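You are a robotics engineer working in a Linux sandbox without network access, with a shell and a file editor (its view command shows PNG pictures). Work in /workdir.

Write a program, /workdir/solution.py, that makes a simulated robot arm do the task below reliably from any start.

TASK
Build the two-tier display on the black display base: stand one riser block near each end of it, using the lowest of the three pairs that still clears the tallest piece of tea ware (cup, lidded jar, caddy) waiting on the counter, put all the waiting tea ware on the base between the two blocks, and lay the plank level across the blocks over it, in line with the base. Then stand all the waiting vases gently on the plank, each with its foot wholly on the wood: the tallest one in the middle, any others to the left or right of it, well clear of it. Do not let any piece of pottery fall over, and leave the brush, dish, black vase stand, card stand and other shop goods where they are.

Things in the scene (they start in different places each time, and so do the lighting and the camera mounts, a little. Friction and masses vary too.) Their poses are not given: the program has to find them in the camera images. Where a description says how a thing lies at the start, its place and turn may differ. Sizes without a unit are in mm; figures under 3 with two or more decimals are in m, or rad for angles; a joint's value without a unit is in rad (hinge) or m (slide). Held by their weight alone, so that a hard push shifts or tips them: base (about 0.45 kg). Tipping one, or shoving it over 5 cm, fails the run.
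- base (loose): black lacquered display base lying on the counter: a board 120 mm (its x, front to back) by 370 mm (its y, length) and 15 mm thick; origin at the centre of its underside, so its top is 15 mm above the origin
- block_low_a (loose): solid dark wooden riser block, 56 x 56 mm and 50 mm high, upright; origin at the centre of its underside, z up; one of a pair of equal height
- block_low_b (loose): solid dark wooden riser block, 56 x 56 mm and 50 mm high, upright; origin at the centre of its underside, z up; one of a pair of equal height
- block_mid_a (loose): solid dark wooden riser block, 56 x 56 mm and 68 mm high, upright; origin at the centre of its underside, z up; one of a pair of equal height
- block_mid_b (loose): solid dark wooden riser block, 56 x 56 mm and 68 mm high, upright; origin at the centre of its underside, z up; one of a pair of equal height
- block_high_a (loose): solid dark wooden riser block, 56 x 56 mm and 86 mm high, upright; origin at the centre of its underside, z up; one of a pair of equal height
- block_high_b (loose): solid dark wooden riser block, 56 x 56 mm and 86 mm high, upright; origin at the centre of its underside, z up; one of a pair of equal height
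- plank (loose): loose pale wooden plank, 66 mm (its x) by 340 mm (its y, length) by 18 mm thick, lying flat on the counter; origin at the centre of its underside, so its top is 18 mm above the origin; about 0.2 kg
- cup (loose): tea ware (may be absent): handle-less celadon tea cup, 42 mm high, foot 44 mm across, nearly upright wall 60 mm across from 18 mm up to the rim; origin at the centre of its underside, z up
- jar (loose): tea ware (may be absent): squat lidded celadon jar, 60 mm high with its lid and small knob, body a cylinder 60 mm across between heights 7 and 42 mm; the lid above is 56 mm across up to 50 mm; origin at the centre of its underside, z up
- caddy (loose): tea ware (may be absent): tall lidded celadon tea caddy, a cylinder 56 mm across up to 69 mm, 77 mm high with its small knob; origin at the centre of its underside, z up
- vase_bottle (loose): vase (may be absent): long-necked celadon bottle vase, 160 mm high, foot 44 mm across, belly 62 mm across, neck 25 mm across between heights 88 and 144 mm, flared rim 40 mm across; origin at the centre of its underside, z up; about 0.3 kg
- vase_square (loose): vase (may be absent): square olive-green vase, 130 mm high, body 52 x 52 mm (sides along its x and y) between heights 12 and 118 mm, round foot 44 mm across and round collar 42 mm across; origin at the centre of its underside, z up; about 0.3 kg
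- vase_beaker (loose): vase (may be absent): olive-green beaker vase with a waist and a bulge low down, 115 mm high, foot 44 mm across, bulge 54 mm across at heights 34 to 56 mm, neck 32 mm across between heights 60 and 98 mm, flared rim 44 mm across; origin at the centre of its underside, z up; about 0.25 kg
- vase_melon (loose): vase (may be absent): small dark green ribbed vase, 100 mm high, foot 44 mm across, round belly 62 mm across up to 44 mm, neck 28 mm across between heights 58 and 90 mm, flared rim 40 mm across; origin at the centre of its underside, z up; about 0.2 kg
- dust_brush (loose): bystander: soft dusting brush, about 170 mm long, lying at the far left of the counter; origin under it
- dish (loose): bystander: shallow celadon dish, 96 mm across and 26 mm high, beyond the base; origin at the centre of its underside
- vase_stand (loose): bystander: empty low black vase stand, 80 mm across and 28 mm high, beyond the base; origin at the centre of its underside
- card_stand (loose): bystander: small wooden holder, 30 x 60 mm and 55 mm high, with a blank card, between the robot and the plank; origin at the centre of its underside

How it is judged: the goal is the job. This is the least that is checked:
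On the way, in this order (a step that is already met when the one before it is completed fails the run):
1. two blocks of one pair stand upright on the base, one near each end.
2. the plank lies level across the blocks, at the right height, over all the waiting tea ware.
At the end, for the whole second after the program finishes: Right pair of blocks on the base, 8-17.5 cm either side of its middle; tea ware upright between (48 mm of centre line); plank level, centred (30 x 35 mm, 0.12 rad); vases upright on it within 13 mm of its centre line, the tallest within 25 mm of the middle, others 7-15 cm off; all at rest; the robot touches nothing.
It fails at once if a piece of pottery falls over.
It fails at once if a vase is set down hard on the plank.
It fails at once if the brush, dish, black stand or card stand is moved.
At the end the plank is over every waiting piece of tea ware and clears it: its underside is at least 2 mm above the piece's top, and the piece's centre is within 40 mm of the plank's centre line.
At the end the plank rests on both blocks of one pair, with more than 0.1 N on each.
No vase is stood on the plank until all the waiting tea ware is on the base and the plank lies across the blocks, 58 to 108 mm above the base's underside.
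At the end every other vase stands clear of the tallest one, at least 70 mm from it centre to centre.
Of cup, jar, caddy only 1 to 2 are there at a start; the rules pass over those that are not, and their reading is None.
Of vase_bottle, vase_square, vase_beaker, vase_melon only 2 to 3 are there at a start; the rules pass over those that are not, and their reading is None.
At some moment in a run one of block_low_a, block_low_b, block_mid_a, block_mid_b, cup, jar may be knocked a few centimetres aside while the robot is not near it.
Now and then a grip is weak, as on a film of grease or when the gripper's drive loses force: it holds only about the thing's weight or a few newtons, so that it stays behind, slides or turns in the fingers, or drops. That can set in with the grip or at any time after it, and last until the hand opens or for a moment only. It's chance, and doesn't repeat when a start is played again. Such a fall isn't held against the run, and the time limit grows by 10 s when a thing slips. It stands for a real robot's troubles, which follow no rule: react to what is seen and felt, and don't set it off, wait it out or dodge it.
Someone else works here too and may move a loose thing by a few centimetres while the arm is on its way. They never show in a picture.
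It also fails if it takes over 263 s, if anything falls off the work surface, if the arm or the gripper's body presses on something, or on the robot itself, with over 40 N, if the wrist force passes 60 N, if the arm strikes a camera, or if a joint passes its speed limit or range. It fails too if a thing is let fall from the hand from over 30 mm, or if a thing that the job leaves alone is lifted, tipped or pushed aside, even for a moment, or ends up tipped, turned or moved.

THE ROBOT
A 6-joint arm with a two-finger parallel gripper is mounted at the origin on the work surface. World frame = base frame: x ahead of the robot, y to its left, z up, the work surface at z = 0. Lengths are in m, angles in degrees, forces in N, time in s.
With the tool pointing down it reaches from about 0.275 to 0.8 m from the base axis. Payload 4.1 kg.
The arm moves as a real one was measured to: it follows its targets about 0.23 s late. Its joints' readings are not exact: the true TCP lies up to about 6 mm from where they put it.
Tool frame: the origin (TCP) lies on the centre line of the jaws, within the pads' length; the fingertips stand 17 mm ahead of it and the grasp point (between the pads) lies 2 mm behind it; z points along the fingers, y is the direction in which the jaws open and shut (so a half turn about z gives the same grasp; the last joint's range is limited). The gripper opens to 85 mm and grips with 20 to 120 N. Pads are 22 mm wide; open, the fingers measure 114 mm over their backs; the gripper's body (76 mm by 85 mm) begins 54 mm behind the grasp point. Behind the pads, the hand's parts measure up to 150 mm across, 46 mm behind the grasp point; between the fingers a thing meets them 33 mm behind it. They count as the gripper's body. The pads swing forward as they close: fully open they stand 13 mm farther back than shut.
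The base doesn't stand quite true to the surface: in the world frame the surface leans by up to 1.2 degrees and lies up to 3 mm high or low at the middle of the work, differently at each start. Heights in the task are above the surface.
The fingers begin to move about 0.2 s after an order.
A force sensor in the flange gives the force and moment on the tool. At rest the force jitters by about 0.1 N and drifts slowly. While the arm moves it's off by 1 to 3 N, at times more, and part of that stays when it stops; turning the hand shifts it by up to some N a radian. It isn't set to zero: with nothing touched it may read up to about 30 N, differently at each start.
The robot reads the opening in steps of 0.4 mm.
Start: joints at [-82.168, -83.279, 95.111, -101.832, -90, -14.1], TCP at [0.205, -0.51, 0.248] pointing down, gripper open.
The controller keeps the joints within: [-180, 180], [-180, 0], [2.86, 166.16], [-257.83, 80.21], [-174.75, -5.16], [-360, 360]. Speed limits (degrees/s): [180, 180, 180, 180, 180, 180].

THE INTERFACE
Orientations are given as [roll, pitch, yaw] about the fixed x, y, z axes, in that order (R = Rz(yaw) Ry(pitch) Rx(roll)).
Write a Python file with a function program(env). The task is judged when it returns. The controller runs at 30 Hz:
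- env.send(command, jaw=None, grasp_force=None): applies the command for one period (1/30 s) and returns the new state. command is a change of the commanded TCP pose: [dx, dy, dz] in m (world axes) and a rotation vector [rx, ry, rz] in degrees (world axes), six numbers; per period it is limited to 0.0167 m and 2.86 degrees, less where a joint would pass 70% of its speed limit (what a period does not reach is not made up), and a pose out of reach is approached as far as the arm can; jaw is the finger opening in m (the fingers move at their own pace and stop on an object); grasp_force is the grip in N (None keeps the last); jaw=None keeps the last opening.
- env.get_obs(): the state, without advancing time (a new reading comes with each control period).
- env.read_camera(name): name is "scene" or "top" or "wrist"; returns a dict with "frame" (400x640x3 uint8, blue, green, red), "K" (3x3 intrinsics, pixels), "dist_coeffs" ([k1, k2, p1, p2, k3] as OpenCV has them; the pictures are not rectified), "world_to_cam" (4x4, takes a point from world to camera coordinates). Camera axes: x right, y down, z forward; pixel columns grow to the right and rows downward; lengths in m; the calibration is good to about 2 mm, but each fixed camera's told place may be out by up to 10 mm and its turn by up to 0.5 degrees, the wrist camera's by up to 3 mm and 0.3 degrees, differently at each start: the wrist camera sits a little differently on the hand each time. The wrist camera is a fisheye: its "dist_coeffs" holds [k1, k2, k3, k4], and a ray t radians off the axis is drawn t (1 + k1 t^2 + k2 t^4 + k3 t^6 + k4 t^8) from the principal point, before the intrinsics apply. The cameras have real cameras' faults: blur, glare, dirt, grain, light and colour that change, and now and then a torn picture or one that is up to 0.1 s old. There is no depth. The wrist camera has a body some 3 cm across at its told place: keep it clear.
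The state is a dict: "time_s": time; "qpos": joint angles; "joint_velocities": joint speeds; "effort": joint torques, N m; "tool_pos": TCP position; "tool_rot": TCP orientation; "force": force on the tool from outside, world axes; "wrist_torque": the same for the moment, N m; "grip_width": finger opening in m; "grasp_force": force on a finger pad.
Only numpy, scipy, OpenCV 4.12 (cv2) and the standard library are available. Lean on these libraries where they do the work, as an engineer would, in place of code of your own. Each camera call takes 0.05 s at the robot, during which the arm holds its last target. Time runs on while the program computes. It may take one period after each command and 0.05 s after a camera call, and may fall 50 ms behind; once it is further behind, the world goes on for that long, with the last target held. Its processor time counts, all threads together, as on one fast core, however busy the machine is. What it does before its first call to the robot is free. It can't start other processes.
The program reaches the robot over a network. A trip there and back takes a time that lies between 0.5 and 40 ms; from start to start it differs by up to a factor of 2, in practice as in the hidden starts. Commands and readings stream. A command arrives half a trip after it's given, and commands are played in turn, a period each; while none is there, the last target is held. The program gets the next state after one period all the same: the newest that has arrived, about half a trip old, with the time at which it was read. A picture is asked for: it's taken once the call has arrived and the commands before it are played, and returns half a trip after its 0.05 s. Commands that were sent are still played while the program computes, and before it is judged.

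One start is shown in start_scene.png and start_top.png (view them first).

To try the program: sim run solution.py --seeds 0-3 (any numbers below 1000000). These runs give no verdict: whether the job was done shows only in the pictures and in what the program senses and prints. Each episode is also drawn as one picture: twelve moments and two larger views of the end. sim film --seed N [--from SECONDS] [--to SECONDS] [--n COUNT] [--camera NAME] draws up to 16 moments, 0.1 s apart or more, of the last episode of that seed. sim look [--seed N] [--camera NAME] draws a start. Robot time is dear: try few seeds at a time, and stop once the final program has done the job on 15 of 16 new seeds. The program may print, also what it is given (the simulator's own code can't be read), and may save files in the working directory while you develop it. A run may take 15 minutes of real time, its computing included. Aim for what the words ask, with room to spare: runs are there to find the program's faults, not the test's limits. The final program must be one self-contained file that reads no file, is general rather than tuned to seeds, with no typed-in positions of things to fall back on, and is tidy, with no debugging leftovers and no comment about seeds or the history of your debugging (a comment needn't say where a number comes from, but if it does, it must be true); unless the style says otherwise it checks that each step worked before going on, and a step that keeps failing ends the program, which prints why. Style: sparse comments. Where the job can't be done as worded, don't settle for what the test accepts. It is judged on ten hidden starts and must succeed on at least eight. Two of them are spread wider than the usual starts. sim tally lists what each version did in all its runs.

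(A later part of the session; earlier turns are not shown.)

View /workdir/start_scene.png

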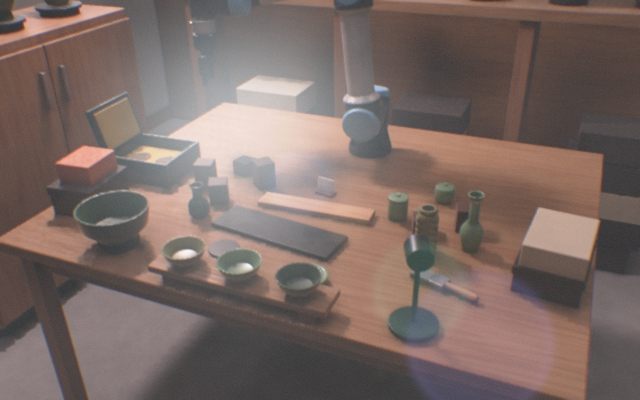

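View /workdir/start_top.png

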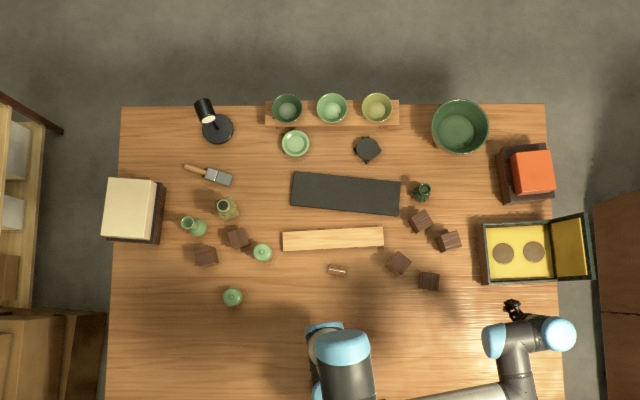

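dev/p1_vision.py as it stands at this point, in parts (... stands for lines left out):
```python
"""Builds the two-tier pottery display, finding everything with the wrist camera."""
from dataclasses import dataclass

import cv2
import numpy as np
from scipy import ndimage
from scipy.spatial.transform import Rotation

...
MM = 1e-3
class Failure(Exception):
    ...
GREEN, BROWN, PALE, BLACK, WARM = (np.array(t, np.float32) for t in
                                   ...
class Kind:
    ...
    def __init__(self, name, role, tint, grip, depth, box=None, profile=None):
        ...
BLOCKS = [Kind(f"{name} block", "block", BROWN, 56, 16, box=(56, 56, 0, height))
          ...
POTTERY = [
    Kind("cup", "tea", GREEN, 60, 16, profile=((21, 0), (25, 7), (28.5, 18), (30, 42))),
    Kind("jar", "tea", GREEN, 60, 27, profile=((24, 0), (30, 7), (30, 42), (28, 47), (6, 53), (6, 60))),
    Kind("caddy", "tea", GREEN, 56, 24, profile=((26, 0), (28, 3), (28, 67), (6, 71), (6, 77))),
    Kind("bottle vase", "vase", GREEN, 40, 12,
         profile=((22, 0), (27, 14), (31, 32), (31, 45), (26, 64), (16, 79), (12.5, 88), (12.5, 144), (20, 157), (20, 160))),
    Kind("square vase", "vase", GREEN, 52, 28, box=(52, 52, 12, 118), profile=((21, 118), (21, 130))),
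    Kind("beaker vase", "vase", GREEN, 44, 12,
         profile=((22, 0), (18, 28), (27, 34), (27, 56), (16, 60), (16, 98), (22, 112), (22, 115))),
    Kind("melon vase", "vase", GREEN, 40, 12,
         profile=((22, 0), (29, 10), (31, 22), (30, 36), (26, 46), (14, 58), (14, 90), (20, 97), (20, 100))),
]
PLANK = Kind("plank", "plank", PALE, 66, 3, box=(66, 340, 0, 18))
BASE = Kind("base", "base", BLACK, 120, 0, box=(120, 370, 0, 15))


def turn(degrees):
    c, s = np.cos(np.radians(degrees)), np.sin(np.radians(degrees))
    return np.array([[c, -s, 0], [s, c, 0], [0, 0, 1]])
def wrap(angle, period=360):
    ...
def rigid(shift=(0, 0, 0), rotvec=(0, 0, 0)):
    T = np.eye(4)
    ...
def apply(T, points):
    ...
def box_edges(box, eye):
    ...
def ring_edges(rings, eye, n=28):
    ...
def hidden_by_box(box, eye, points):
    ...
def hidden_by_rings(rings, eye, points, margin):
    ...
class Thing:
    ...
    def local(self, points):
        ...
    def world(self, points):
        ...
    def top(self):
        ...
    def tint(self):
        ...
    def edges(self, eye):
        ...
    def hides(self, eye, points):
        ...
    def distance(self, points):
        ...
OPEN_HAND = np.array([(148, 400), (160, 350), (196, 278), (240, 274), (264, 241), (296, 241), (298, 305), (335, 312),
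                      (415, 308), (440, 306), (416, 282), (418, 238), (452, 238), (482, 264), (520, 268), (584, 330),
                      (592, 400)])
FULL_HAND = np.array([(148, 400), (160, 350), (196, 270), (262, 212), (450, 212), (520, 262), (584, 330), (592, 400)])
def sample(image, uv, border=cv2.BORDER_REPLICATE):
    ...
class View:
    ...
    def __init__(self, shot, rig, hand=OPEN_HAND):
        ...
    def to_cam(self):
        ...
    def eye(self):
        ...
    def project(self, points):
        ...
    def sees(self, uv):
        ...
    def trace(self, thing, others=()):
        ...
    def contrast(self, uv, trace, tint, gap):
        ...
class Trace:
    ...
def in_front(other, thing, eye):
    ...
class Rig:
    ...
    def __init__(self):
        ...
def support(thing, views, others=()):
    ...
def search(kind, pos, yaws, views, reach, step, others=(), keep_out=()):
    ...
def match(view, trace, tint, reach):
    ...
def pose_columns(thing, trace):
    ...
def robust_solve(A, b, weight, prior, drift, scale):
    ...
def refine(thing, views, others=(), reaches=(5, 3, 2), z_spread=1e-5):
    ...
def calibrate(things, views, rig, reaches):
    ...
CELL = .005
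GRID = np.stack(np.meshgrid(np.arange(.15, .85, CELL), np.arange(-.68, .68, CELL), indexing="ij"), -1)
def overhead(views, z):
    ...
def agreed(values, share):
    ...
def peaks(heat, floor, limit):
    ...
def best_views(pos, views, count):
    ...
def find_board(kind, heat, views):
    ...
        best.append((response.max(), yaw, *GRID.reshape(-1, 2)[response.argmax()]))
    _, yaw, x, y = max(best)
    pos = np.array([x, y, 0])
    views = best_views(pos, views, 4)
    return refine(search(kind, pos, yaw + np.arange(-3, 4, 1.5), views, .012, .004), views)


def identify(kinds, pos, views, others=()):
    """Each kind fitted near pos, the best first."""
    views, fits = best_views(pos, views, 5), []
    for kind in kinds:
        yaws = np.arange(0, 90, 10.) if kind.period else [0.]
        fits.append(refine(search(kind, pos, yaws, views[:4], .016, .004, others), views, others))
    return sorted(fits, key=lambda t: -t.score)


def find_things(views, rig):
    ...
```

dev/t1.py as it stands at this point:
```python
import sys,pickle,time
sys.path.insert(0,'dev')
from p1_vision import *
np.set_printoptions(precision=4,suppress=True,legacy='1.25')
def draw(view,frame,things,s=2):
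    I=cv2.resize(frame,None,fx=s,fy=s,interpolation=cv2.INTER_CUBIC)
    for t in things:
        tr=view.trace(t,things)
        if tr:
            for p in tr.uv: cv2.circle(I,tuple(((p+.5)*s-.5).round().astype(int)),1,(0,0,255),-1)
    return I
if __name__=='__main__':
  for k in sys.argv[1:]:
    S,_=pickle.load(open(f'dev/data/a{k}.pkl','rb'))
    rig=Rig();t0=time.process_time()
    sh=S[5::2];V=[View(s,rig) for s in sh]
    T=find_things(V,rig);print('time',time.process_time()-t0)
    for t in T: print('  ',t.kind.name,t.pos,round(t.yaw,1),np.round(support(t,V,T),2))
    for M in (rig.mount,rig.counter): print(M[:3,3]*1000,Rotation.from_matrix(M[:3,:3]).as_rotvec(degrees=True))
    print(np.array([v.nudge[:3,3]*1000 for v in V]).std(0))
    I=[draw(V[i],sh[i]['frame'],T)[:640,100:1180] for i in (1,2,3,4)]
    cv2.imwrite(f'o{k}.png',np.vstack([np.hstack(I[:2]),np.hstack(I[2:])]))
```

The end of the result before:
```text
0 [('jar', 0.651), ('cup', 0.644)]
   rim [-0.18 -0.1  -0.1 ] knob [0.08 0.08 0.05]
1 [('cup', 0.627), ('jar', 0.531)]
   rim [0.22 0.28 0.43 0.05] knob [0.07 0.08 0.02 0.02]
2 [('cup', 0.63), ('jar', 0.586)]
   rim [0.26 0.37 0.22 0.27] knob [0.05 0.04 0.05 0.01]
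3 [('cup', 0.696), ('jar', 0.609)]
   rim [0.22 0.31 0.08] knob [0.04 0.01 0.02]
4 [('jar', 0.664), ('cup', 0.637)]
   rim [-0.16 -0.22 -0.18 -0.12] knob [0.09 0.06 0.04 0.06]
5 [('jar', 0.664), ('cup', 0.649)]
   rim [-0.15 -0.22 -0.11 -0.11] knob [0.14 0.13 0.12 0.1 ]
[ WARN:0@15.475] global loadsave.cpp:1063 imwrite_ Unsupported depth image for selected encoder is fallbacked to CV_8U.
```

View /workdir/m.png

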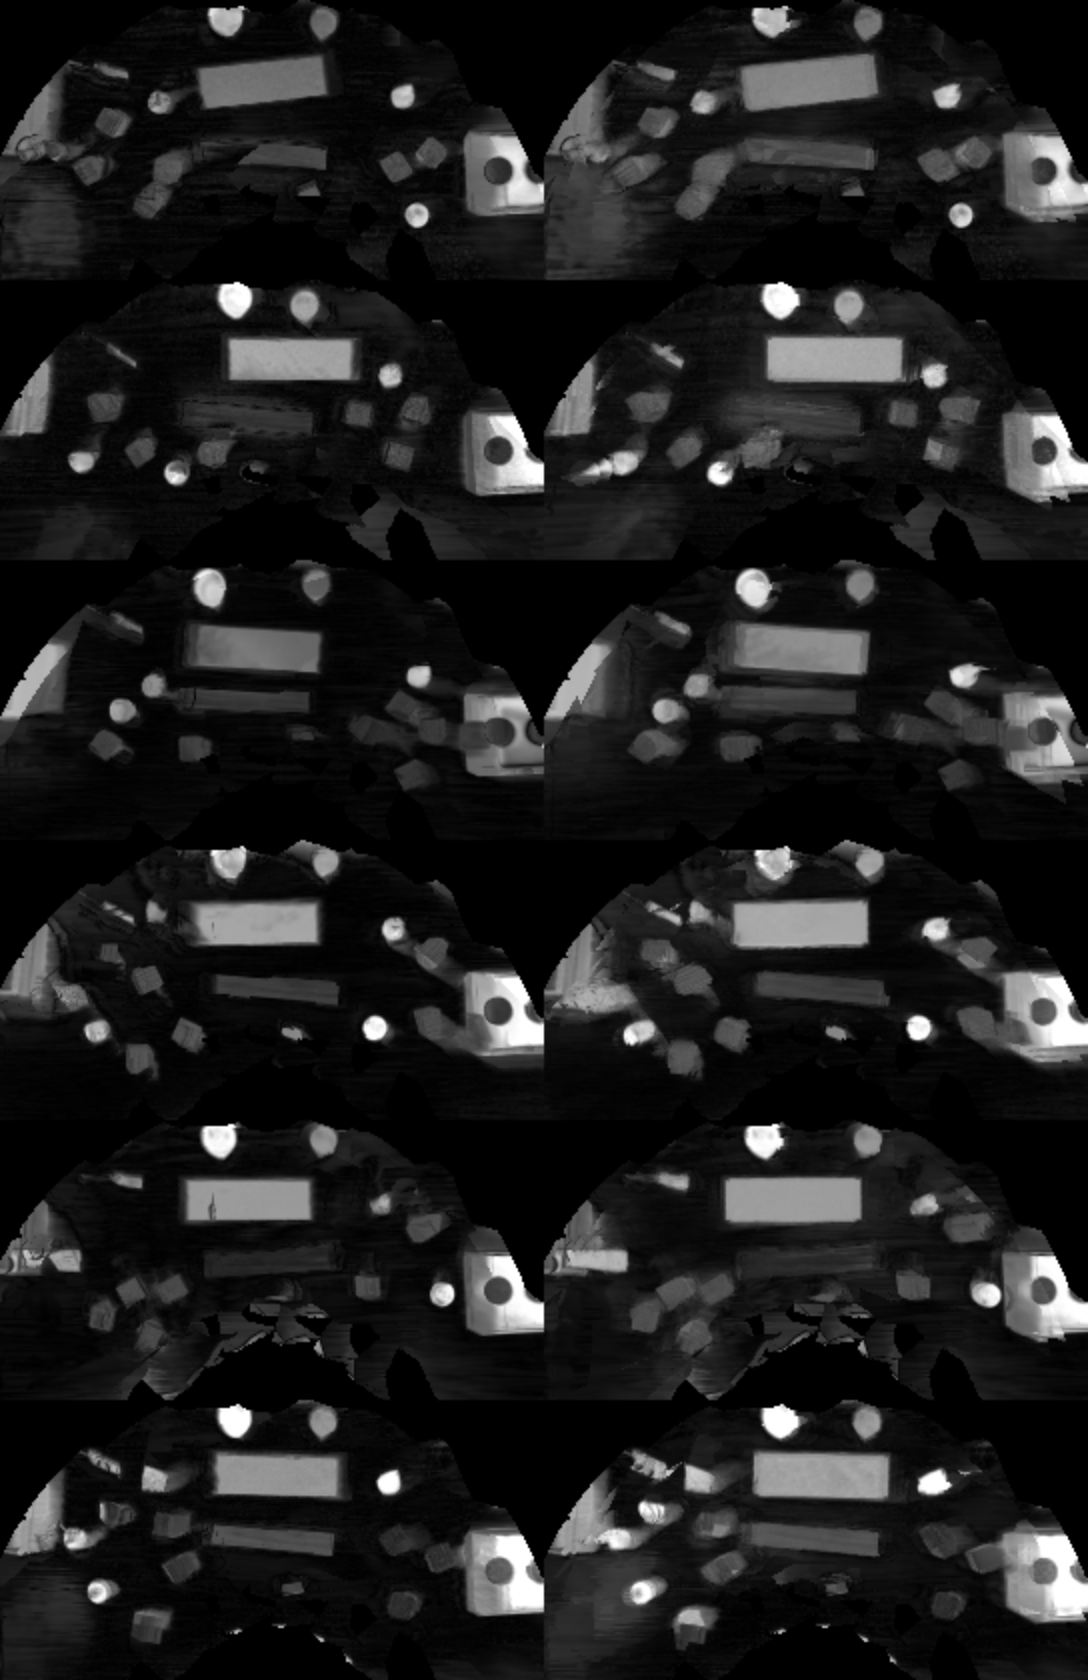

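```bash
cd /workdir; python3 - <<'E'
s=open('dev/p1_vision.py').read()
s=s[:s.index('def identify(')]
s=s.replace('''PLANK = Kind(''','''CUP, JAR = POTTERY[:2]
DISH = Kind("dish", "bystander", GREEN, 0, 0, profile=((24, 0), (38, 12), (48, 24), (48, 26)))
STAND = Kind("vase stand", "bystander", BLACK, 0, 0, profile=((36, 0), (36, 14), (40, 20), (40, 28)))
PLANK = Kind(''')
s=s.replace("from dataclasses import dataclass","from dataclasses import dataclass, replace")
s+='''def open_topped(cup, views):
    """Cup and jar have nearly the same outline, but the cup's rim is brighter than what lies inside it."""
    angle = np.arange(24) * np.pi / 12
    circle = np.c_[np.cos(angle), np.sin(angle), np.zeros(24)]
    rim = np.array([circle * .028, circle * .022]) + cup.pos + [0, 0, cup.kind.height]
    return np.median([np.median(np.subtract(*sample(v.colour, v.project(rim))[..., 0])) for v in views]) > .03


def identify(kinds, pos, views, others):
    """The kind and pose that fit best near pos."""
    views, fits = best_views(pos, views, 5), {}
    for kind in kinds:
        yaws = np.arange(0, 90, 10.) if kind.period else [0.]
        fits[kind] = refine(search(kind, pos, yaws, views[:4], .016, .004, others), views, others)
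    best = max(fits.values(), key=lambda t: t.score)
    if best.kind in (CUP, JAR) and views:
        best = fits[CUP if open_topped(fits[CUP], views[:4]) else JAR]
    return best


def disc(radius):
    return cv2.getStructuringElement(cv2.MORPH_ELLIPSE, (2 * round(radius / CELL) + 1,) * 2)


def on_grid(image, points):
    return sample(image, (points[..., 1::-1] - GRID[0, 0, ::-1]) / CELL)


def not_counter(level):
    odd = np.maximum.reduce([np.abs(level[..., 1]) / .35, -level[..., 2] / .3, -level[..., 0] / .8])
    return ndimage.binary_fill_holes(agreed(odd, .15) > .8).astype(np.uint8)


def find_standing(views, known, z=0.):
    """Pottery and blocks standing on the level z, apart from the known things."""
    level, found = overhead(views, z + .03), []
    bulky = cv2.morphologyEx(not_counter(level), cv2.MORPH_OPEN, disc(.065)).astype(np.float32)
    for kinds, floor, least in ((POTTERY + [DISH], .15, .36), (BLOCKS + [STAND], .03, .2)):
        heat = agreed(level @ kinds[0].tint, .25).clip(-.1, 1 if CUP in kinds else .5)
        heat = cv2.GaussianBlur(heat, (0, 0), 2.5) - cv2.GaussianBlur(heat, (0, 0), 10)
        heat *= (bulky == 0) & np.all([t.distance(np.dstack([GRID, 0 * heat + z + .012])) > .005
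                                       for t in known + found], 0)
        fits = [identify(kinds, pos + [0, 0, z], views, known + found) for pos in peaks(heat, floor, 12)]
        print("   fits", [(t.kind.name, t.pos[:2].round(2).tolist(), round(float(t.score), 2)) for t in fits])  #DBG
        for thing in sorted(fits, key=lambda t: -t.score):
            alone = all(t.distance(thing.pos + [0, 0, .012]) > .015 for t in known + found)
            room = sum(t.kind is thing.kind for t in known + found) < (2 if thing.kind in BLOCKS else 1)
            if thing.score > least and alone and room and not on_grid(bulky, thing.pos):
                found.append(thing)
    return found


def find_things(views, rig):
    level = overhead(views, .016)
    things = [find_board(BASE, agreed(level @ BLACK, .5).clip(0, .7), views),
              find_board(PLANK, agreed(level @ PALE, .5).clip(0, .4), views)]
    calibrate(things, views, rig, (6, 4))
    things += find_standing(views, things)
    calibrate([t for t in things if t.kind.role != "bystander"], views, rig, (4, 3, 2))
    for thing in things:
        thing.score = support(thing, best_views(thing.pos, views, 5), things)[0]
    return things


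def find_goods(views, things):
    """Map of the distance to whatever else stands on the counter."""
    taken = not_counter(overhead(views, .04))
    points = np.dstack([GRID, np.full(taken.shape, .012)])
    for thing in things:
        taken[thing.distance(points) < .012 + .1 * thing.kind.height] = 0
    taken = cv2.morphologyEx(taken, cv2.MORPH_OPEN, disc(.005))
    return (ndimage.distance_transform_edt(taken == 0) - ndimage.distance_transform_edt(taken)).astype(np.float32) * CELL


def seek(thing, views, others, levels, reach):
    """The best fit of the thing within reach of where it was, standing on one of the levels."""
    kind, fits = thing.kind, []
    yaws = thing.yaw + (np.arange(-45, 45, 9.) if kind.period == 90 else
                        np.arange(-12, 13, 3.) if kind.period else np.zeros(1))
    tiles = np.arange(-round(reach / .04), round(reach / .04) + 1) * .04
    for z in levels:
        for dx in tiles:
            for dy in tiles:
                pos = np.array([thing.pos[0] + dx, thing.pos[1] + dy, z])
                fits.append(search(kind, pos, yaws, views, .02, .005, others, others))
    fits = sorted(fits, key=lambda t: -t.score)[:3]
    return max((refine(t, views, others, (8, 5, 3, 2)) for t in fits), key=lambda t: t.score)
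'''
open('dev/p1_vision.py','w').write(s)
E
cat > dev/p2_robot.py <<'E'


# ---------------------------------------------------------------- the arm

RATE = 30
OPEN = .085
LEAD = .11  # s of the arm's lag that are made up by commanding ahead
DOWN = np.diag([1., -1., -1.])


class Arm:
    """Moves the tool, pointing down, in the counter's frame."""

    def __init__(self, env, rig):
        self.env, self.rig = env, rig
        self.state = env.get_obs()
        self.jaw, self.grip = OPEN, 40
        self.sync()

    def measured(self):
        return np.array(self.state["tool_pos"]), Rotation.from_euler("xyz", self.state["tool_rot"], degrees=True)

    @property
    def actual(self):
        return apply(np.linalg.inv(self.rig.counter), self.measured()[0])

    @property
    def force(self):
        return np.array(self.state["force"])

    @property
    def width(self):
        return self.state["grip_width"]

    def sync(self):
        """Takes the resting pose as the commanded one."""
        self.sent = self.measured()
        axis = self.rig.counter[:3, :3].T @ self.sent[1].as_matrix()[:, 0]
        near = getattr(self, "yaw", 0.)
        self.pos, self.yaw = self.actual, near + wrap(np.degrees(np.arctan2(axis[1], axis[0])) - near)

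    def command(self, pos, yaw):
        p, r = apply(self.rig.counter, pos), Rotation.from_matrix(self.rig.counter[:3, :3] @ turn(yaw) @ DOWN)
        change = np.r_[p - self.sent[0], (r * self.sent[1].inv()).as_rotvec(degrees=True)]
        self.state = self.env.send(change, jaw=self.jaw, grasp_force=self.grip)
        self.sent = p, r

    def wait(self, seconds):
        for _ in range(round(seconds * RATE)):
            self.command(self.pos, self.yaw)

    def move(self, pos, yaw=None, speed=.36, stop=None):
        """A straight, smooth move; returns False if stop() broke it off."""
        start, yaw0 = self.pos, self.yaw
        shift, spin = pos - start, 0 if yaw is None else yaw - yaw0
        swing = np.degrees(np.arctan2(pos[1], pos[0]) - np.arctan2(start[1], start[0]))
        length = np.linalg.norm(shift)
        cruise = max(length / speed, abs(spin) / 72, abs(spin - swing) / 95, abs(swing) / 65, 1 / RATE)
        ramp = np.clip(np.sqrt(max(length / .6, abs(spin) / 130)), .2, min(.55, .2 + speed))
        rate = np.convolve(np.ones(int(np.ceil(max(cruise, ramp) * RATE))), np.hanning(round(ramp * RATE) + 2)[1:])
        rate /= rate.sum()
        for done, ahead in zip(np.cumsum(rate), rate * LEAD * RATE):
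            self.pos, self.yaw = start + done * shift, yaw0 + done * spin
            self.command(self.pos + ahead * shift, self.yaw + ahead * spin)
            if stop and stop():
                return False
        return True

    def settle(self):
        """Waits for the arm to rest, and makes up any part of the last moves that the controller cut off."""
        for _ in range(3):
            for i in range(30):
                self.command(self.pos, self.yaw)
                if i >= 6 and np.abs(self.state["joint_velocities"]).max() < .5:
                    break
            p, r = self.measured()
            if np.linalg.norm(p - self.sent[0]) < .0015 and (r * self.sent[1].inv()).magnitude() < .008:
                return
            goal = self.pos, self.yaw
            print("   resync", p - self.sent[0], (r * self.sent[1].inv()).magnitude())  #DBG
            self.sync()
            self.move(*goal, speed=.15)
        raise Failure("the arm does not reach its target")

    def mean_force(self, periods):
        readings = []
        for _ in range(periods):
            self.command(self.pos, self.yaw)
            readings.append(self.force)
        return np.mean(readings, 0)

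    def back_off(self, height):
        self.pos = np.r_[self.pos[:2], self.actual[2] + height]
        self.wait(.3)

    def lower_to_touch(self, z):
        """Creeps down until the load is taken, which should be at z; returns whether it was felt."""
        free, last = self.mean_force(4)[2], 0
        while self.actual[2] > z - .008 and self.pos[2] > z - .02:
            self.pos = self.pos - [0, 0, np.clip(3 * (self.pos[2] - z - .001), .009, .028) / RATE]
            self.command(self.pos, self.yaw)
            push = self.force[2] - free
            LOG.append((self.state["time_s"], self.actual[2] - z, push))  #DBG
            if push > 6 or min(push, last) > 2.8:
                print(f"   touch at {1000 * (self.actual[2] - z):.1f} mm, push {push:.1f}")  #DBG
                self.back_off(0)
                print(f"   then {1000 * (self.actual[2] - z):.1f} mm, push {self.force[2] - free:.1f}")  #DBG
                return True
            free, last = free + .03 * np.clip(push, -1, 1), push
        return False

    def slide_jaw(self, width, speed):
        for self.jaw in np.linspace(self.jaw, width, int(abs(width - self.jaw) / speed * RATE) + 2)[1:]:
            self.command(self.pos, self.yaw)

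    def wait_for_jaw(self):
        widths = []
        while len(widths) < 9 or (np.ptp(widths[-4:]) > .0005 and len(widths) < 45):
            self.command(self.pos, self.yaw)
            widths.append(self.width)


def fingertip(width):
    """How far the fingertips stand ahead of the TCP at an opening."""
    return np.interp(width, [0, .04, .056, .066, .085], [.017, .0155, .0128, .0104, .004])


def hand_points(width, closed):
    """Points on the underside of the hand, as (ahead, across the jaws, up) from the TCP."""
    half = width / 2
    parts = [(.012, y, -fingertip(closed)) for y in (half, half + .007, half + .0145)]
    parts += [(.014, half + .0145 + .018 * s, .022 + .022 * s) for s in (.33, .66, 1)]
    parts += [(.019, y, .047) for y in (.03, .045, .06)] + [(.014, .07, .07)]
    parts += [(.038, y, .055) for y in (0, .022, .043)]
    points = [(x * reach, side * y, z) for reach, y, z in parts for x in (-1, 0, 1) for side in (-1, 1)]
    points += [(x, y, .103) for x in (.045, .066, .087) for y in (-.005, .025, .045)]
    points += [(.06 * np.cos(a), .06 * np.sin(a), .17) for a in np.arange(12) * np.pi / 6]
    return np.array(points)


def body_points(kind):
    """Points round the foot of a thing, from its origin."""
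    if kind.box is None:
        angle = np.arange(12) * np.pi / 6
        return kind.radius * np.c_[np.cos(angle), np.sin(angle), np.zeros(12)]
    x, y = (np.linspace(-half, half, int(half / .015) + 2) for half in kind.box[1, :2])
    return np.stack(np.meshgrid(x, y, [0.]), -1).reshape(-1, 3)


# ---------------------------------------------------------------- the job

SURVEY_HEIGHT = .27
SURVEY = ((.35, -.42, -90), (.53, -.40, -20), (.38, -.25, 25), (.56, -.14, -25), (.43, -.02, -85),
          (.57, .12, -15), (.55, .38, 15), (.37, .42, 80), (.42, .20, 135))
BLOCK_OFFSET, TEA_OFFSET, VASE_OFFSET = .130, .044, .105
GOODS_HEIGHT = .12
LOOK_GAP = .045
TRIES = 4


class Display:
    def __init__(self, env):
        self.env, self.rig = env, Rig()
        self.arm = Arm(env, self.rig)
        self.things, self.slots = [], {}
        self.base = self.plank = self.goods = None

    def say(self, text):
        print(f"{self.arm.state['time_s']:6.1f} s  {text}")

    def others(self, thing):
        return [t for t in self.things if t is not thing]

    def role(self, role):
        return sorted((t for t in self.things if t.kind.role == role), key=lambda t: -t.kind.height)

    # ------------------------------------------------------------ looking

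    def picture(self, hand=OPEN_HAND):
        self.arm.settle()
        return View(self.env.read_camera("wrist"), self.rig, hand)

    def survey(self):
        for attempt in range(3):
            views = []
            for x, y, yaw in SURVEY[::-1 if attempt % 2 else 1]:
                self.arm.move(np.array([x, y, SURVEY_HEIGHT + .015 * attempt]), yaw)
                views.append(self.picture())
            self.things = find_things(views, self.rig)
            self.arm.wait(.1)
            self.arm.sync()
            self.base, self.plank = self.things[:2]
            self.say("found " + ", ".join(t.kind.name for t in self.things))
            for t in self.things: print("   ", t.kind.name, t.pos.round(4), round(t.yaw, 1), round(t.score, 2))  #DBG
            for M in (self.rig.mount, self.rig.counter): print("   ", (M[:3, 3] * 1000).round(1), Rotation.from_matrix(M[:3, :3]).as_rotvec(degrees=True).round(2))  #DBG
            tea = self.role("tea")
            if 1 <= len(tea) <= 2 and 2 <= len(self.role("vase")) <= 3:
                riser = next(k for k in BLOCKS if k.height > tea[0].kind.height + .002)
                self.risers = [t for t in self.things if t.kind is riser]
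                if len(self.risers) == 2 and (len(self.role("block")) == 6 or attempt > 0):
                    self.goods = find_goods(views, self.things)
                    return
        raise Failure("could not make out the tea ware, the vases and the blocks")

    def level_under(self, thing, xy):
        """The height of what the thing would stand on at xy."""
        point = np.r_[xy, 0]

        def covers(board):
            return board is not thing and np.all(np.abs(board.local(point)[:2]) < board.kind.box[1, :2])

        if thing is self.plank:
            raised = all(covers(self.base) and r.pos[2] > .008 for r in self.risers)
            return self.base.top + self.risers[0].kind.height if raised else 0.
        if thing.kind.role == "vase" and covers(self.plank):
            return self.plank.top
        return self.base.top if covers(self.base) else 0.

    def track(self, thing, views, others, reach=.04):
        """Brings the thing's pose up to date; returns whether it was seen there."""
        fit = refine(replace(thing), views, others)
        first = fit.score  #DBG
        expected = max(thing.score, .3)
        if fit.score < .8 * expected:
            around = thing.pos[:2] + (reach + .02) * np.array([(0, 0), (1, 0), (-1, 0), (0, 1), (0, -1)])
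            levels = {thing.pos[2]} if thing.kind.period == 180 else {self.level_under(thing, xy) for xy in around}
            moved = seek(thing, views, others, levels, reach)
            if moved.score > max(1.25 * fit.score, .55 * expected):
                fit = moved
        seen = fit.score > .5 * expected
        shift = np.linalg.norm(fit.pos - thing.pos)
        print(f"      track {thing.kind.name}: {first:.2f} {fit.score:.2f}/{thing.score:.2f} d={((fit.pos - thing.pos) * 1000).round(1)} {fit.yaw - thing.yaw:.1f}" + ("" if seen else " UNSEEN"))  #DBG
        if seen:
            if shift > .012:
                self.say(f"the {thing.kind.name} is {shift / MM:.0f} mm from where it was expected")
            thing.pos, thing.yaw = fit.pos, fit.yaw
        return seen

    def look(self, focus, held=None):
        """Takes a picture and follows the things that show well in it; returns whether focus was seen."""
        view = self.picture(FULL_HAND if held else OPEN_HAND)
        seen = self.track(focus, [view], self.others(focus))
        for thing in self.others(focus):
            near = thing.distance(focus.pos + [0, 0, .01]) < max(.13, focus.kind.radius)
            if near and thing is not held and thing.kind.role != "bystander":
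                trace = view.trace(thing, self.things)
                if trace and trace.share > (.3 if thing is self.base else .55):
                    self.track(thing, [view], self.others(thing))
        return seen

    def hunt(self, thing):
        """Looks from several sides for a thing that is not where it was."""
        self.say(f"searching for the {thing.kind.name}")
        views, others = [], self.others(thing)
        for dx, dy in ((-.10, -.08), (-.03, 0), (-.10, .08)):
            xy = thing.pos[:2] + [dx, dy]
            xy *= np.clip(np.hypot(*xy), .33, .72) / np.hypot(*xy)
            self.travel(np.r_[xy, SURVEY_HEIGHT], 0.)
            views.append(self.picture())
        if not any(self.track(thing, views, others, reach) for reach in (.04, .12)):
            raise Failure(f"the {thing.kind.name} cannot be found standing upright")

    # ------------------------------------------------------------ planning

    def clearance(self, points, skip):
        """Least distance of each set of points from the known things, and from the shop goods."""
        centre = points.reshape(-1, 3)[:, :2]
        lo, hi = centre.min(0) - .05, centre.max(0) + .05
        near = [t for t in self.things if t not in skip
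                and np.all(t.pos[:2] + t.kind.radius > lo) and np.all(t.pos[:2] - t.kind.radius < hi)]
        known = np.min([t.distance(points).min(-1) for t in near] + [np.ones(points.shape[:-2])], 0)
        side, above = on_grid(self.goods, points), points[..., 2] - GOODS_HEIGHT
        return known, np.where(above > 0, np.hypot(np.maximum(side, 0), above), side).min(-1)

    def travel(self, goal, yaw, held=None, arrive=True):
        """Up, across and down, no higher than it takes to clear everything on the way."""
        arm, points = self.arm, hand_points(OPEN, 0)
        if held:
            body = body_points(held.kind) @ turn(held.yaw - arm.yaw).T
            points = np.vstack([points, body + [0, 0, held.pos[2] - arm.pos[2]]])
        steps = int(max(np.linalg.norm(goal[:2] - arm.pos[:2]) / .025, abs(yaw - arm.yaw) / (6 if held else 12))) + 2
        swept = np.vstack([points @ turn(a).T + [*xy, 0] for xy, a in
                           zip(np.linspace(arm.pos[:2], goal[:2], steps), np.linspace(arm.yaw, yaw, steps))])
        heights = np.arange(min(arm.pos[2], goal[2]), .45, .01)
        lo, hi = 0, len(heights) - 1
        while lo < hi:
            mid = (lo + hi) // 2
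            clear = min(self.clearance(swept + [0, 0, heights[mid]], [held])) > .028
            lo, hi = (lo, mid) if clear else (mid + 1, hi)
        z = heights[lo]
        stop = (lambda: arm.width < held.kind.grip / 2) if held else None
        speed = .28 if held else .36
        legs = [(np.r_[arm.pos[:2], z], arm.yaw)] if z > arm.pos[2] + .001 else []
        legs.append((np.r_[goal[:2], max(z, goal[2])], yaw))
        if arrive and z > goal[2] + .001:
            legs.append((goal, yaw))
        return all(self.shift(pos, a, held, speed, stop) for pos, a in legs)

    def shift(self, pos, yaw, held, speed, stop=None):
        """Moves the hand, and with it the pose of what it holds."""
        start, yaw0 = self.arm.pos, self.arm.yaw
        done = self.arm.move(pos, yaw, speed, stop)
        if held:
            held.pos = self.arm.pos + turn(self.arm.yaw - yaw0) @ (held.pos - start)
            held.yaw += self.arm.yaw - yaw0
        return done

    def plan_grasp(self, thing, keep=None):
        """The hand's yaw, opening and height with the most room round it, and that room."""
        kind, options = thing.kind, []
        if kind.period:
            yaws = thing.yaw + (90 if kind is PLANK else 0) + np.arange(0, 360, kind.period)
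        else:
            yaws = (self.arm.yaw if keep is None else keep) + np.arange(0, 360, 10)
        for yaw in wrap(yaws):
            if keep is not None and abs(wrap(yaw - keep)) < 30:
                yaw = keep + wrap(yaw - keep)
            for spare, lift in ((.022, 0), (.012, 0), (.012, .008)) if kind is not PLANK else ((.014, 0),):
                options.append((yaw, min(kind.grip + spare, OPEN), thing.pos[2] + kind.grasp_height + lift,
                                (.022 - spare) / 5 + lift / 2))
        points = np.array([hand_points(width, kind.grip) @ turn(yaw).T + [*thing.pos[:2], z]
                           for yaw, width, z, _ in options])
        known, goods = self.clearance(points, [thing] + ([self.base] if kind is PLANK else []))
        fingers = self.clearance(points[:, :18], [thing])[1]
        yaws, cost = np.array(options)[:, 0], np.array(options)[:, 3]
        turning = np.abs(yaws - self.arm.yaw) + np.abs(np.abs(yaws) - 90) + (0 if keep is None else 2 * np.abs(yaws - keep))
        merit = (np.minimum(known, .016) + 2 * np.minimum(known, .005) + .7 * np.clip(fingers, -.01, .014)
                 + .25 * np.clip(goods, -.02, .014) - cost - 1.5e-5 * turning)
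        best = merit.argmax()
        print(f"   grasp {np.round(options[best], 3)} room {known[best]:.3f} fingers {fingers[best]:.3f} goods {goods[best]:.3f}")  #DBG
        return (*options[best][:3], known[best])

    def goal(self, thing):
        """The board the thing belongs on, and its place there."""
        board = self.plank if thing.kind.role == "vase" else self.base
        height = board.kind.height + (self.risers[0].kind.height if thing is self.plank else 0)
        return board, board.world([0, self.slots[thing], height])

    def in_place(self, thing):
        board, spot = self.goal(thing)
        off = np.abs((thing.pos - spot) @ turn(board.yaw))
        slack = {"block": (.012, .014), "tea": (.014, .016), "plank": (.012, .015), "vase": (.007, .014)}[thing.kind.role]
        askew = thing is self.plank and abs(wrap(thing.yaw - board.yaw, 180)) > 3
        return np.all(off < (*slack, .007)) and not askew

    def assign_slots(self):
        def leftwards(things):
            return sorted(things, key=lambda t: self.base.local(t.pos)[1])

        tea, (tallest, *rest) = leftwards(self.role("tea")), self.role("vase")
        self.slots = dict(zip(leftwards(self.risers), (-BLOCK_OFFSET, BLOCK_OFFSET)))
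        self.slots.update(zip(tea, (-TEA_OFFSET, TEA_OFFSET) if len(tea) == 2 else (0,)))
        self.slots.update({self.plank: 0, tallest: 0})
        sides = (-1, 1) if len(rest) == 2 else (np.copysign(1, self.base.local(rest[0].pos)[1]),)
        self.slots.update(zip(leftwards(rest), VASE_OFFSET * np.array(sides)))

    # ------------------------------------------------------------ handling

    def approach(self, thing):
        """Brings the hand just above the thing, following it if it has moved; returns the grasp."""
        arm, yaw = self.arm, None
        for _ in range(6):
            yaw, width, z, room = self.plan_grasp(thing, yaw)
            above = np.r_[thing.pos[:2], thing.top + (.11 if thing is self.plank else LOOK_GAP)]
            if np.linalg.norm(above[:2] - arm.pos[:2]) > .012 or abs(yaw - arm.yaw) > 8:
                self.travel(above, yaw, arrive=False)
            elif arm.pos[2] > above[2] + .02:
                arm.move(above, yaw, .25)
            if not self.look(thing):
                self.hunt(thing)
                continue
            yaw, width, z, room = self.plan_grasp(thing, yaw)
            aligned = np.linalg.norm(thing.pos[:2] - arm.pos[:2]) < .012 and abs(yaw - arm.yaw) < 8
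            if aligned and arm.pos[2] < above[2] + .021:
                return yaw, width, z, room
        raise Failure(f"the {thing.kind.name} keeps moving")

    def pick(self, thing):
        """Returns whether the thing is in the hand and off its support."""
        arm, kind = self.arm, thing.kind
        yaw, width, z, room = self.approach(thing)
        if room < 0:
            raise Failure(f"there is no room for the hand round the {kind.name}")
        arm.jaw = width
        arm.move(np.r_[thing.pos[:2], thing.top + .026], yaw, .15)
        free = arm.force

        def bumped():
            return np.linalg.norm(arm.force - free) > 9

        arrived = arm.move(np.r_[thing.pos[:2], z], yaw, .08, bumped)
        for _ in range(4):
            arm.wait(1 / RATE)
            arrived = arrived and not bumped()
        if not arrived:
            self.say(f"the hand met something on the way down to the {kind.name}")
            arm.back_off(.003)
            self.withdraw(thing)
            return False
        arm.grip = 80 if kind is PLANK else 50
        arm.slide_jaw(kind.grip - .004, .05)
        arm.jaw = 0
        arm.wait_for_jaw()
        print(f"   closed {arm.width:.4f} force {arm.state['grasp_force']:.1f} dF {(arm.force - free) @ turn(yaw)}")  #DBG
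        if abs(arm.width - kind.grip) > .006:
            self.say(f"the fingers closed to {arm.width / MM:.0f} mm, not on the {kind.name}")
            self.release(thing)
            return False
        across = turn(yaw)[:, 1]
        thing.pos = thing.pos + across * (across @ (arm.pos - thing.pos))
        return True

    def withdraw(self, thing):
        self.arm.move(np.r_[self.arm.pos[:2], max(thing.top + LOOK_GAP, self.arm.pos[2])], speed=.2)
        self.arm.jaw = OPEN

    def release(self, thing):
        arm = self.arm
        arm.jaw = arm.width
        arm.slide_jaw(min(max(arm.width, thing.kind.grip) + .018, OPEN), .07)
        arm.wait(.3)
        self.withdraw(thing)

    def place_yaw(self, thing, board):
        """The jaws close across the board, so that they centre the thing on it."""
        yaws = board.yaw + np.array([-90., 90.])
        outward = np.sign(self.slots[thing]) * np.array([-1, 1])
        return yaws[np.argmin(np.abs(yaws - self.arm.yaw) - 20 * outward)]

    def carry(self, thing):
        """Takes the held thing to its place and sets it down; returns False if it was lost on the way."""
        arm, kind = self.arm, thing.kind
        grip_offset = turn(-arm.yaw) @ (arm.pos - thing.pos)

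        def lost():
            return arm.width < kind.grip / 2

        def target(gap):
            board, spot = self.goal(thing)
            yaw = self.place_yaw(thing, board)
            return spot + turn(yaw) @ grip_offset + [0, 0, gap], yaw

        start = thing.pos.copy()
        held = self.shift(arm.pos + [0, 0, .03], arm.yaw, thing, .08, lost)
        if held:
            held = self.travel(*target(.06), thing, arrive=False)
        if held:
            self.look(self.goal(thing)[0], thing)
            print(f"   carried: width {arm.width:.4f} force {arm.state['grasp_force']:.1f}")  #DBG
            held = not lost() and self.shift(*target(.028), thing, .15, lost)
        if not held:
            self.say(f"the {kind.name} slipped out of the fingers")
            thing.pos = np.r_[thing.pos[:2], self.level_under(thing, thing.pos[:2])]
            arm.wait(.5)
            arm.jaw = OPEN
            arm.move(arm.pos + [0, 0, .04])
            return False
        arm.wait(.15)
        if not arm.lower_to_touch(target(0)[0][2]):
            self.say(f"the {kind.name} was not felt to touch down")
        thing.pos = self.goal(thing)[1]
        self.release(thing)
        return True

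    def check(self, thing):
        """Looks at a thing that has just been let go."""
        arm = self.arm
        arm.move(np.r_[arm.pos[:2], max(arm.pos[2], thing.top + (.16 if thing is self.plank else .09))])
        if not self.look(thing):
            self.hunt(thing)

    def build(self):
        self.survey()
        self.assign_slots()
        tries = dict.fromkeys(self.slots, 0)
        while thing := next((t for t in self.slots if not self.in_place(t)), None):
            tries[thing] += 1
            if tries[thing] > TRIES:
                raise Failure(f"the {thing.kind.name} is still not in its place after {TRIES} tries")
            self.say(f"fetching the {thing.kind.name}")
            if self.pick(thing):
                self.carry(thing)
                self.check(thing)
                print("   off", (((thing.pos - self.goal(thing)[1]) @ turn(self.base.yaw)) * 1000).round(1), round(wrap(thing.yaw - self.base.yaw, 90), 1))  #DBG
        self.say("the display is complete")


LOG = []  #DBG
def program(env):
    try:
        Display(env).build()
    except Failure as reason:
        print(f"stopped: {reason}")
E
cat > dev/p3_rec.py <<'E'


_program = program
def program(env):
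    import pickle, traceback, copy
    np.set_printoptions(precision=3, suppress=True, legacy='1.25')
    shots, states, me = [], [], []
    class Env:
        def get_obs(self): return env.get_obs()
        def send(self, *a, **k):
            o = env.send(*a, **k); states.append(o); return o
        def read_camera(self, n):
            c = env.read_camera(n); d = me[0]
            shots.append(dict(c, obs=states[-1], things=[(t.kind.name, t.pos.copy(), t.yaw, t.score) for t in d.things], mount=d.rig.mount, counter=d.rig.counter)); return c
    init = Display.__init__
    def hook(self, e): me.append(self); init(self, e)
    Display.__init__ = hook
    try: _program(Env())
    except Exception: print(traceback.format_exc())
    Display.__init__ = init
    k = 0
    while True:
        try: f = open(f'/workdir/dev/data/r{k}.pkl', 'xb'); break
        except FileExistsError: k += 1
    pickle.dump(dict(shots=shots, states=states, log=LOG, goods=me[0].goods), f); f.close(); print('saved', k)
E
cat > dev/build.sh <<'E'
cd /workdir
cat dev/p1_vision.py dev/p2_robot.py > dev/full.py
cat dev/full.py dev/p3_rec.py > dev/rec.py
grep -v '#DBG$' dev/full.py > solution.py
E
sh dev/build.sh; sed -i 's/from p1_vision import/from full import/' dev/t1.py; OMP_NUM_THREADS=1 python3 dev/t1.py 0 2 3 | cut -c1-400
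```

```text
   fits [('bottle vase', [0.6, -0.33], 0.56), ('jar', [0.31, -0.36], 0.65), ('dish', [0.81, 0.12], 0.69), ('dish', [0.81, 0.12], 0.69), ('melon vase', [0.59, 0.28], 0.47), ('caddy', [0.36, -0.66], 0.32), ('square vase', [0.49, -0.6], 0.33), ('beaker vase', [0.46, 0.53], 0.41)]
   fits [('low block', [0.54, 0.4], 0.44), ('mid block', [0.42, 0.45], 0.46), ('high block', [0.43, -0.31], 0.41), ('low block', [0.47, -0.4], 0.38), ('mid block', [0.34, 0.31], 0.38), ('high block', [0.42, 0.26], 0.4), ('low block', [0.59, 0.58], 0.2), ('vase stand', [0.8, -0.13], 0.47), ('low block', [0.59, 0.22], 0.17), ('low block', [0.82, 0.03], 0.15), ('high block', [0.54, -0.57], 0.27), ('l
time 2.526311628
   base [ 0.6526  0.012  -0.    ] 6.4 [0.49 7.11]
   plank [0.4606 0.0196 0.    ] -3.8 [0.49 6.11]
   dish [0.8107 0.1168 0.    ] -0.0 [0.64 3.52]
   jar [ 0.3095 -0.366   0.    ] -0.0 [0.65 3.  ]
   bottle vase [ 0.605  -0.3306  0.    ] -0.0 [0.6  3.82]
   melon vase [0.5915 0.277  0.    ] 0.0 [0.39 7.37]
   beaker vase [0.4675 0.5295 0.    ] 0.0 [0.46 4.55]
   vase stand [ 0.7977 -0.1318  0.    ] 0.0 [0.46 4.14]
   mid block [ 0.4189  0.4534 -0.    ] 36.7 [0.49 7.47]
   low block [ 0.5411  0.4012 -0.    ] 60.4 [0.43 7.91]
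   high block [ 0.4322 -0.3114 -0.    ] 30.6 [0.41 4.6 ]
   high block [ 0.4218  0.2633 -0.    ] 85.3 [0.38 7.89]
   mid block [ 0.3378  0.3064 -0.    ] 57.0 [0.42 6.36]
   low block [ 0.4652 -0.4014 -0.    ] 50.4 [0.43 4.32]
[-2.2401  4.5449  0.8948] [ 0.1324  0.2773 -0.3077]
[-0.0081  0.0389  1.9871] [ 0.4303 -0.2025 -0.002 ]
[0.245  0.127  0.0747]
   fits [('bottle vase', [0.56, -0.37], 0.62), ('dish', [0.79, 0.16], 0.7), ('melon vase', [0.36, -0.65], 0.3), ('melon vase', [0.47, -0.62], 0.37), ('cup', [0.47, 0.37], 0.59), ('melon vase', [0.53, 0.29], 0.43)]
   fits [('high block', [0.41, -0.46], 0.19), ('low block', [0.31, -0.34], 0.35), ('mid block', [0.48, -0.32], 0.3), ('mid block', [0.38, 0.41], 0.34), ('high block', [0.42, -0.24], 0.32), ('low block', [0.38, 0.2], 0.28), ('vase stand', [0.53, 0.55], 0.1), ('vase stand', [0.48, 0.56], 0.15), ('high block', [0.57, -0.02], 0.11), ('low block', [0.62, 0.54], 0.14), ('high block', [0.55, 0.16], 0.12)
time 2.4321770739999997
   base [ 0.6343  0.0357 -0.    ] -4.2 [0.45 7.12]
   plank [0.4975 0.0531 0.    ] -3.1 [0.5  7.05]
   dish [0.7856 0.1591 0.    ] 0.0 [0.7  4.66]
   bottle vase [ 0.5562 -0.3707  0.    ] -0.0 [0.64 4.11]
   cup [0.4702 0.3734 0.    ] -0.0 [0.57 7.77]
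   melon vase [0.5327 0.2943 0.    ] 0.0 [0.41 7.98]
   low block [ 0.3097 -0.3457 -0.    ] 26.5 [0.35 2.71]
   mid block [ 0.384   0.4135 -0.    ] 51.5 [0.35 7.74]
   high block [ 0.423  -0.2433 -0.    ] 60.5 [0.34 4.11]
   mid block [ 0.4811 -0.3224 -0.    ] 54.1 [0.32 5.31]
   low block [ 0.3767  0.1977 -0.    ] 1.8 [0.33 5.1 ]
   high block [ 0.7768 -0.1293 -0.    ] 24.3 [0.25 3.92]
[-2.6699  4.5241  2.0271] [ 0.2148  0.4609 -0.0761]
[ 0.0092  0.0349 -4.6603] [ 0.7303 -0.5943 -0.0019]
[0.1306 0.1047 0.0758]
   fits [('cup', [0.38, -0.26], 0.7), ('melon vase', [0.62, -0.31], 0.56), ('caddy', [0.37, 0.43], 0.66), ('dish', [0.81, 0.11], 0.71), ('dish', [0.81, 0.11], 0.71), ('square vase', [0.37, -0.61], 0.3), ('beaker vase', [0.66, 0.29], 0.5), ('square vase', [0.45, 0.49], 0.54), ('caddy', [0.49, -0.63], 0.32), ('square vase', [0.45, 0.63], 0.25), ('square vase', [0.49, -0.51], 0.34)]
   fits [('low block', [0.37, 0.21], 0.46), ('mid block', [0.31, 0.33], 0.45), ('mid block', [0.56, -0.4], 0.47), ('high block', [0.39, -0.39], 0.43), ('high block', [0.49, 0.31], 0.44), ('low block', [0.57, 0.39], 0.31), ('high block', [0.49, 0.62], 0.23), ('mid block', [0.5, 0.57], 0.2), ('vase stand', [0.79, -0.15], 0.32), ('low block', [0.44, 0.68], 0.29), ('low block', [0.56, 0.14], 0.11), ('
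time 2.788466607
   base [0.6476 0.0375 0.    ] 1.0 [0.5  7.18]
   plank [ 0.4753 -0.0133 -0.    ] -4.7 [0.55 6.36]
   dish [0.807  0.1107 0.    ] -0.0 [0.7  3.55]
   cup [ 0.3766 -0.262   0.    ] 0.0 [0.7  3.18]
   caddy [0.368  0.4335 0.    ] -0.0 [0.65 7.55]
   melon vase [ 0.6242 -0.3088  0.    ] 0.0 [0.56 5.52]
   square vase [0.4522 0.4919 0.    ] 31.3 [0.55 6.07]
   beaker vase [0.6641 0.2882 0.    ] -0.0 [0.5  6.04]
   mid block [ 0.5641 -0.4009 -0.    ] 51.7 [0.49 5.6 ]
   low block [ 0.366   0.2111 -0.    ] 66.2 [0.47 5.54]
   mid block [ 0.3085  0.3329 -0.    ] -2.1 [0.47 6.56]
   high block [ 0.4952  0.3107 -0.    ] 24.8 [0.46 8.  ]
   high block [ 0.3934 -0.3965  0.    ] 15.8 [0.43 4.47]
   vase stand [ 0.7902 -0.1514  0.    ] 0.0 [0.33 4.46]
   low block [ 0.5702  0.3926 -0.    ] 82.5 [0.37 7.42]
[-2.8817  2.3544  2.2634] [ 0.1799  0.2949 -0.2362]
[ 0.0534  0.0063 -9.841 ] [ 0.203  -1.1557  0.0005]
[0.2169 0.1565 0.0712]
```

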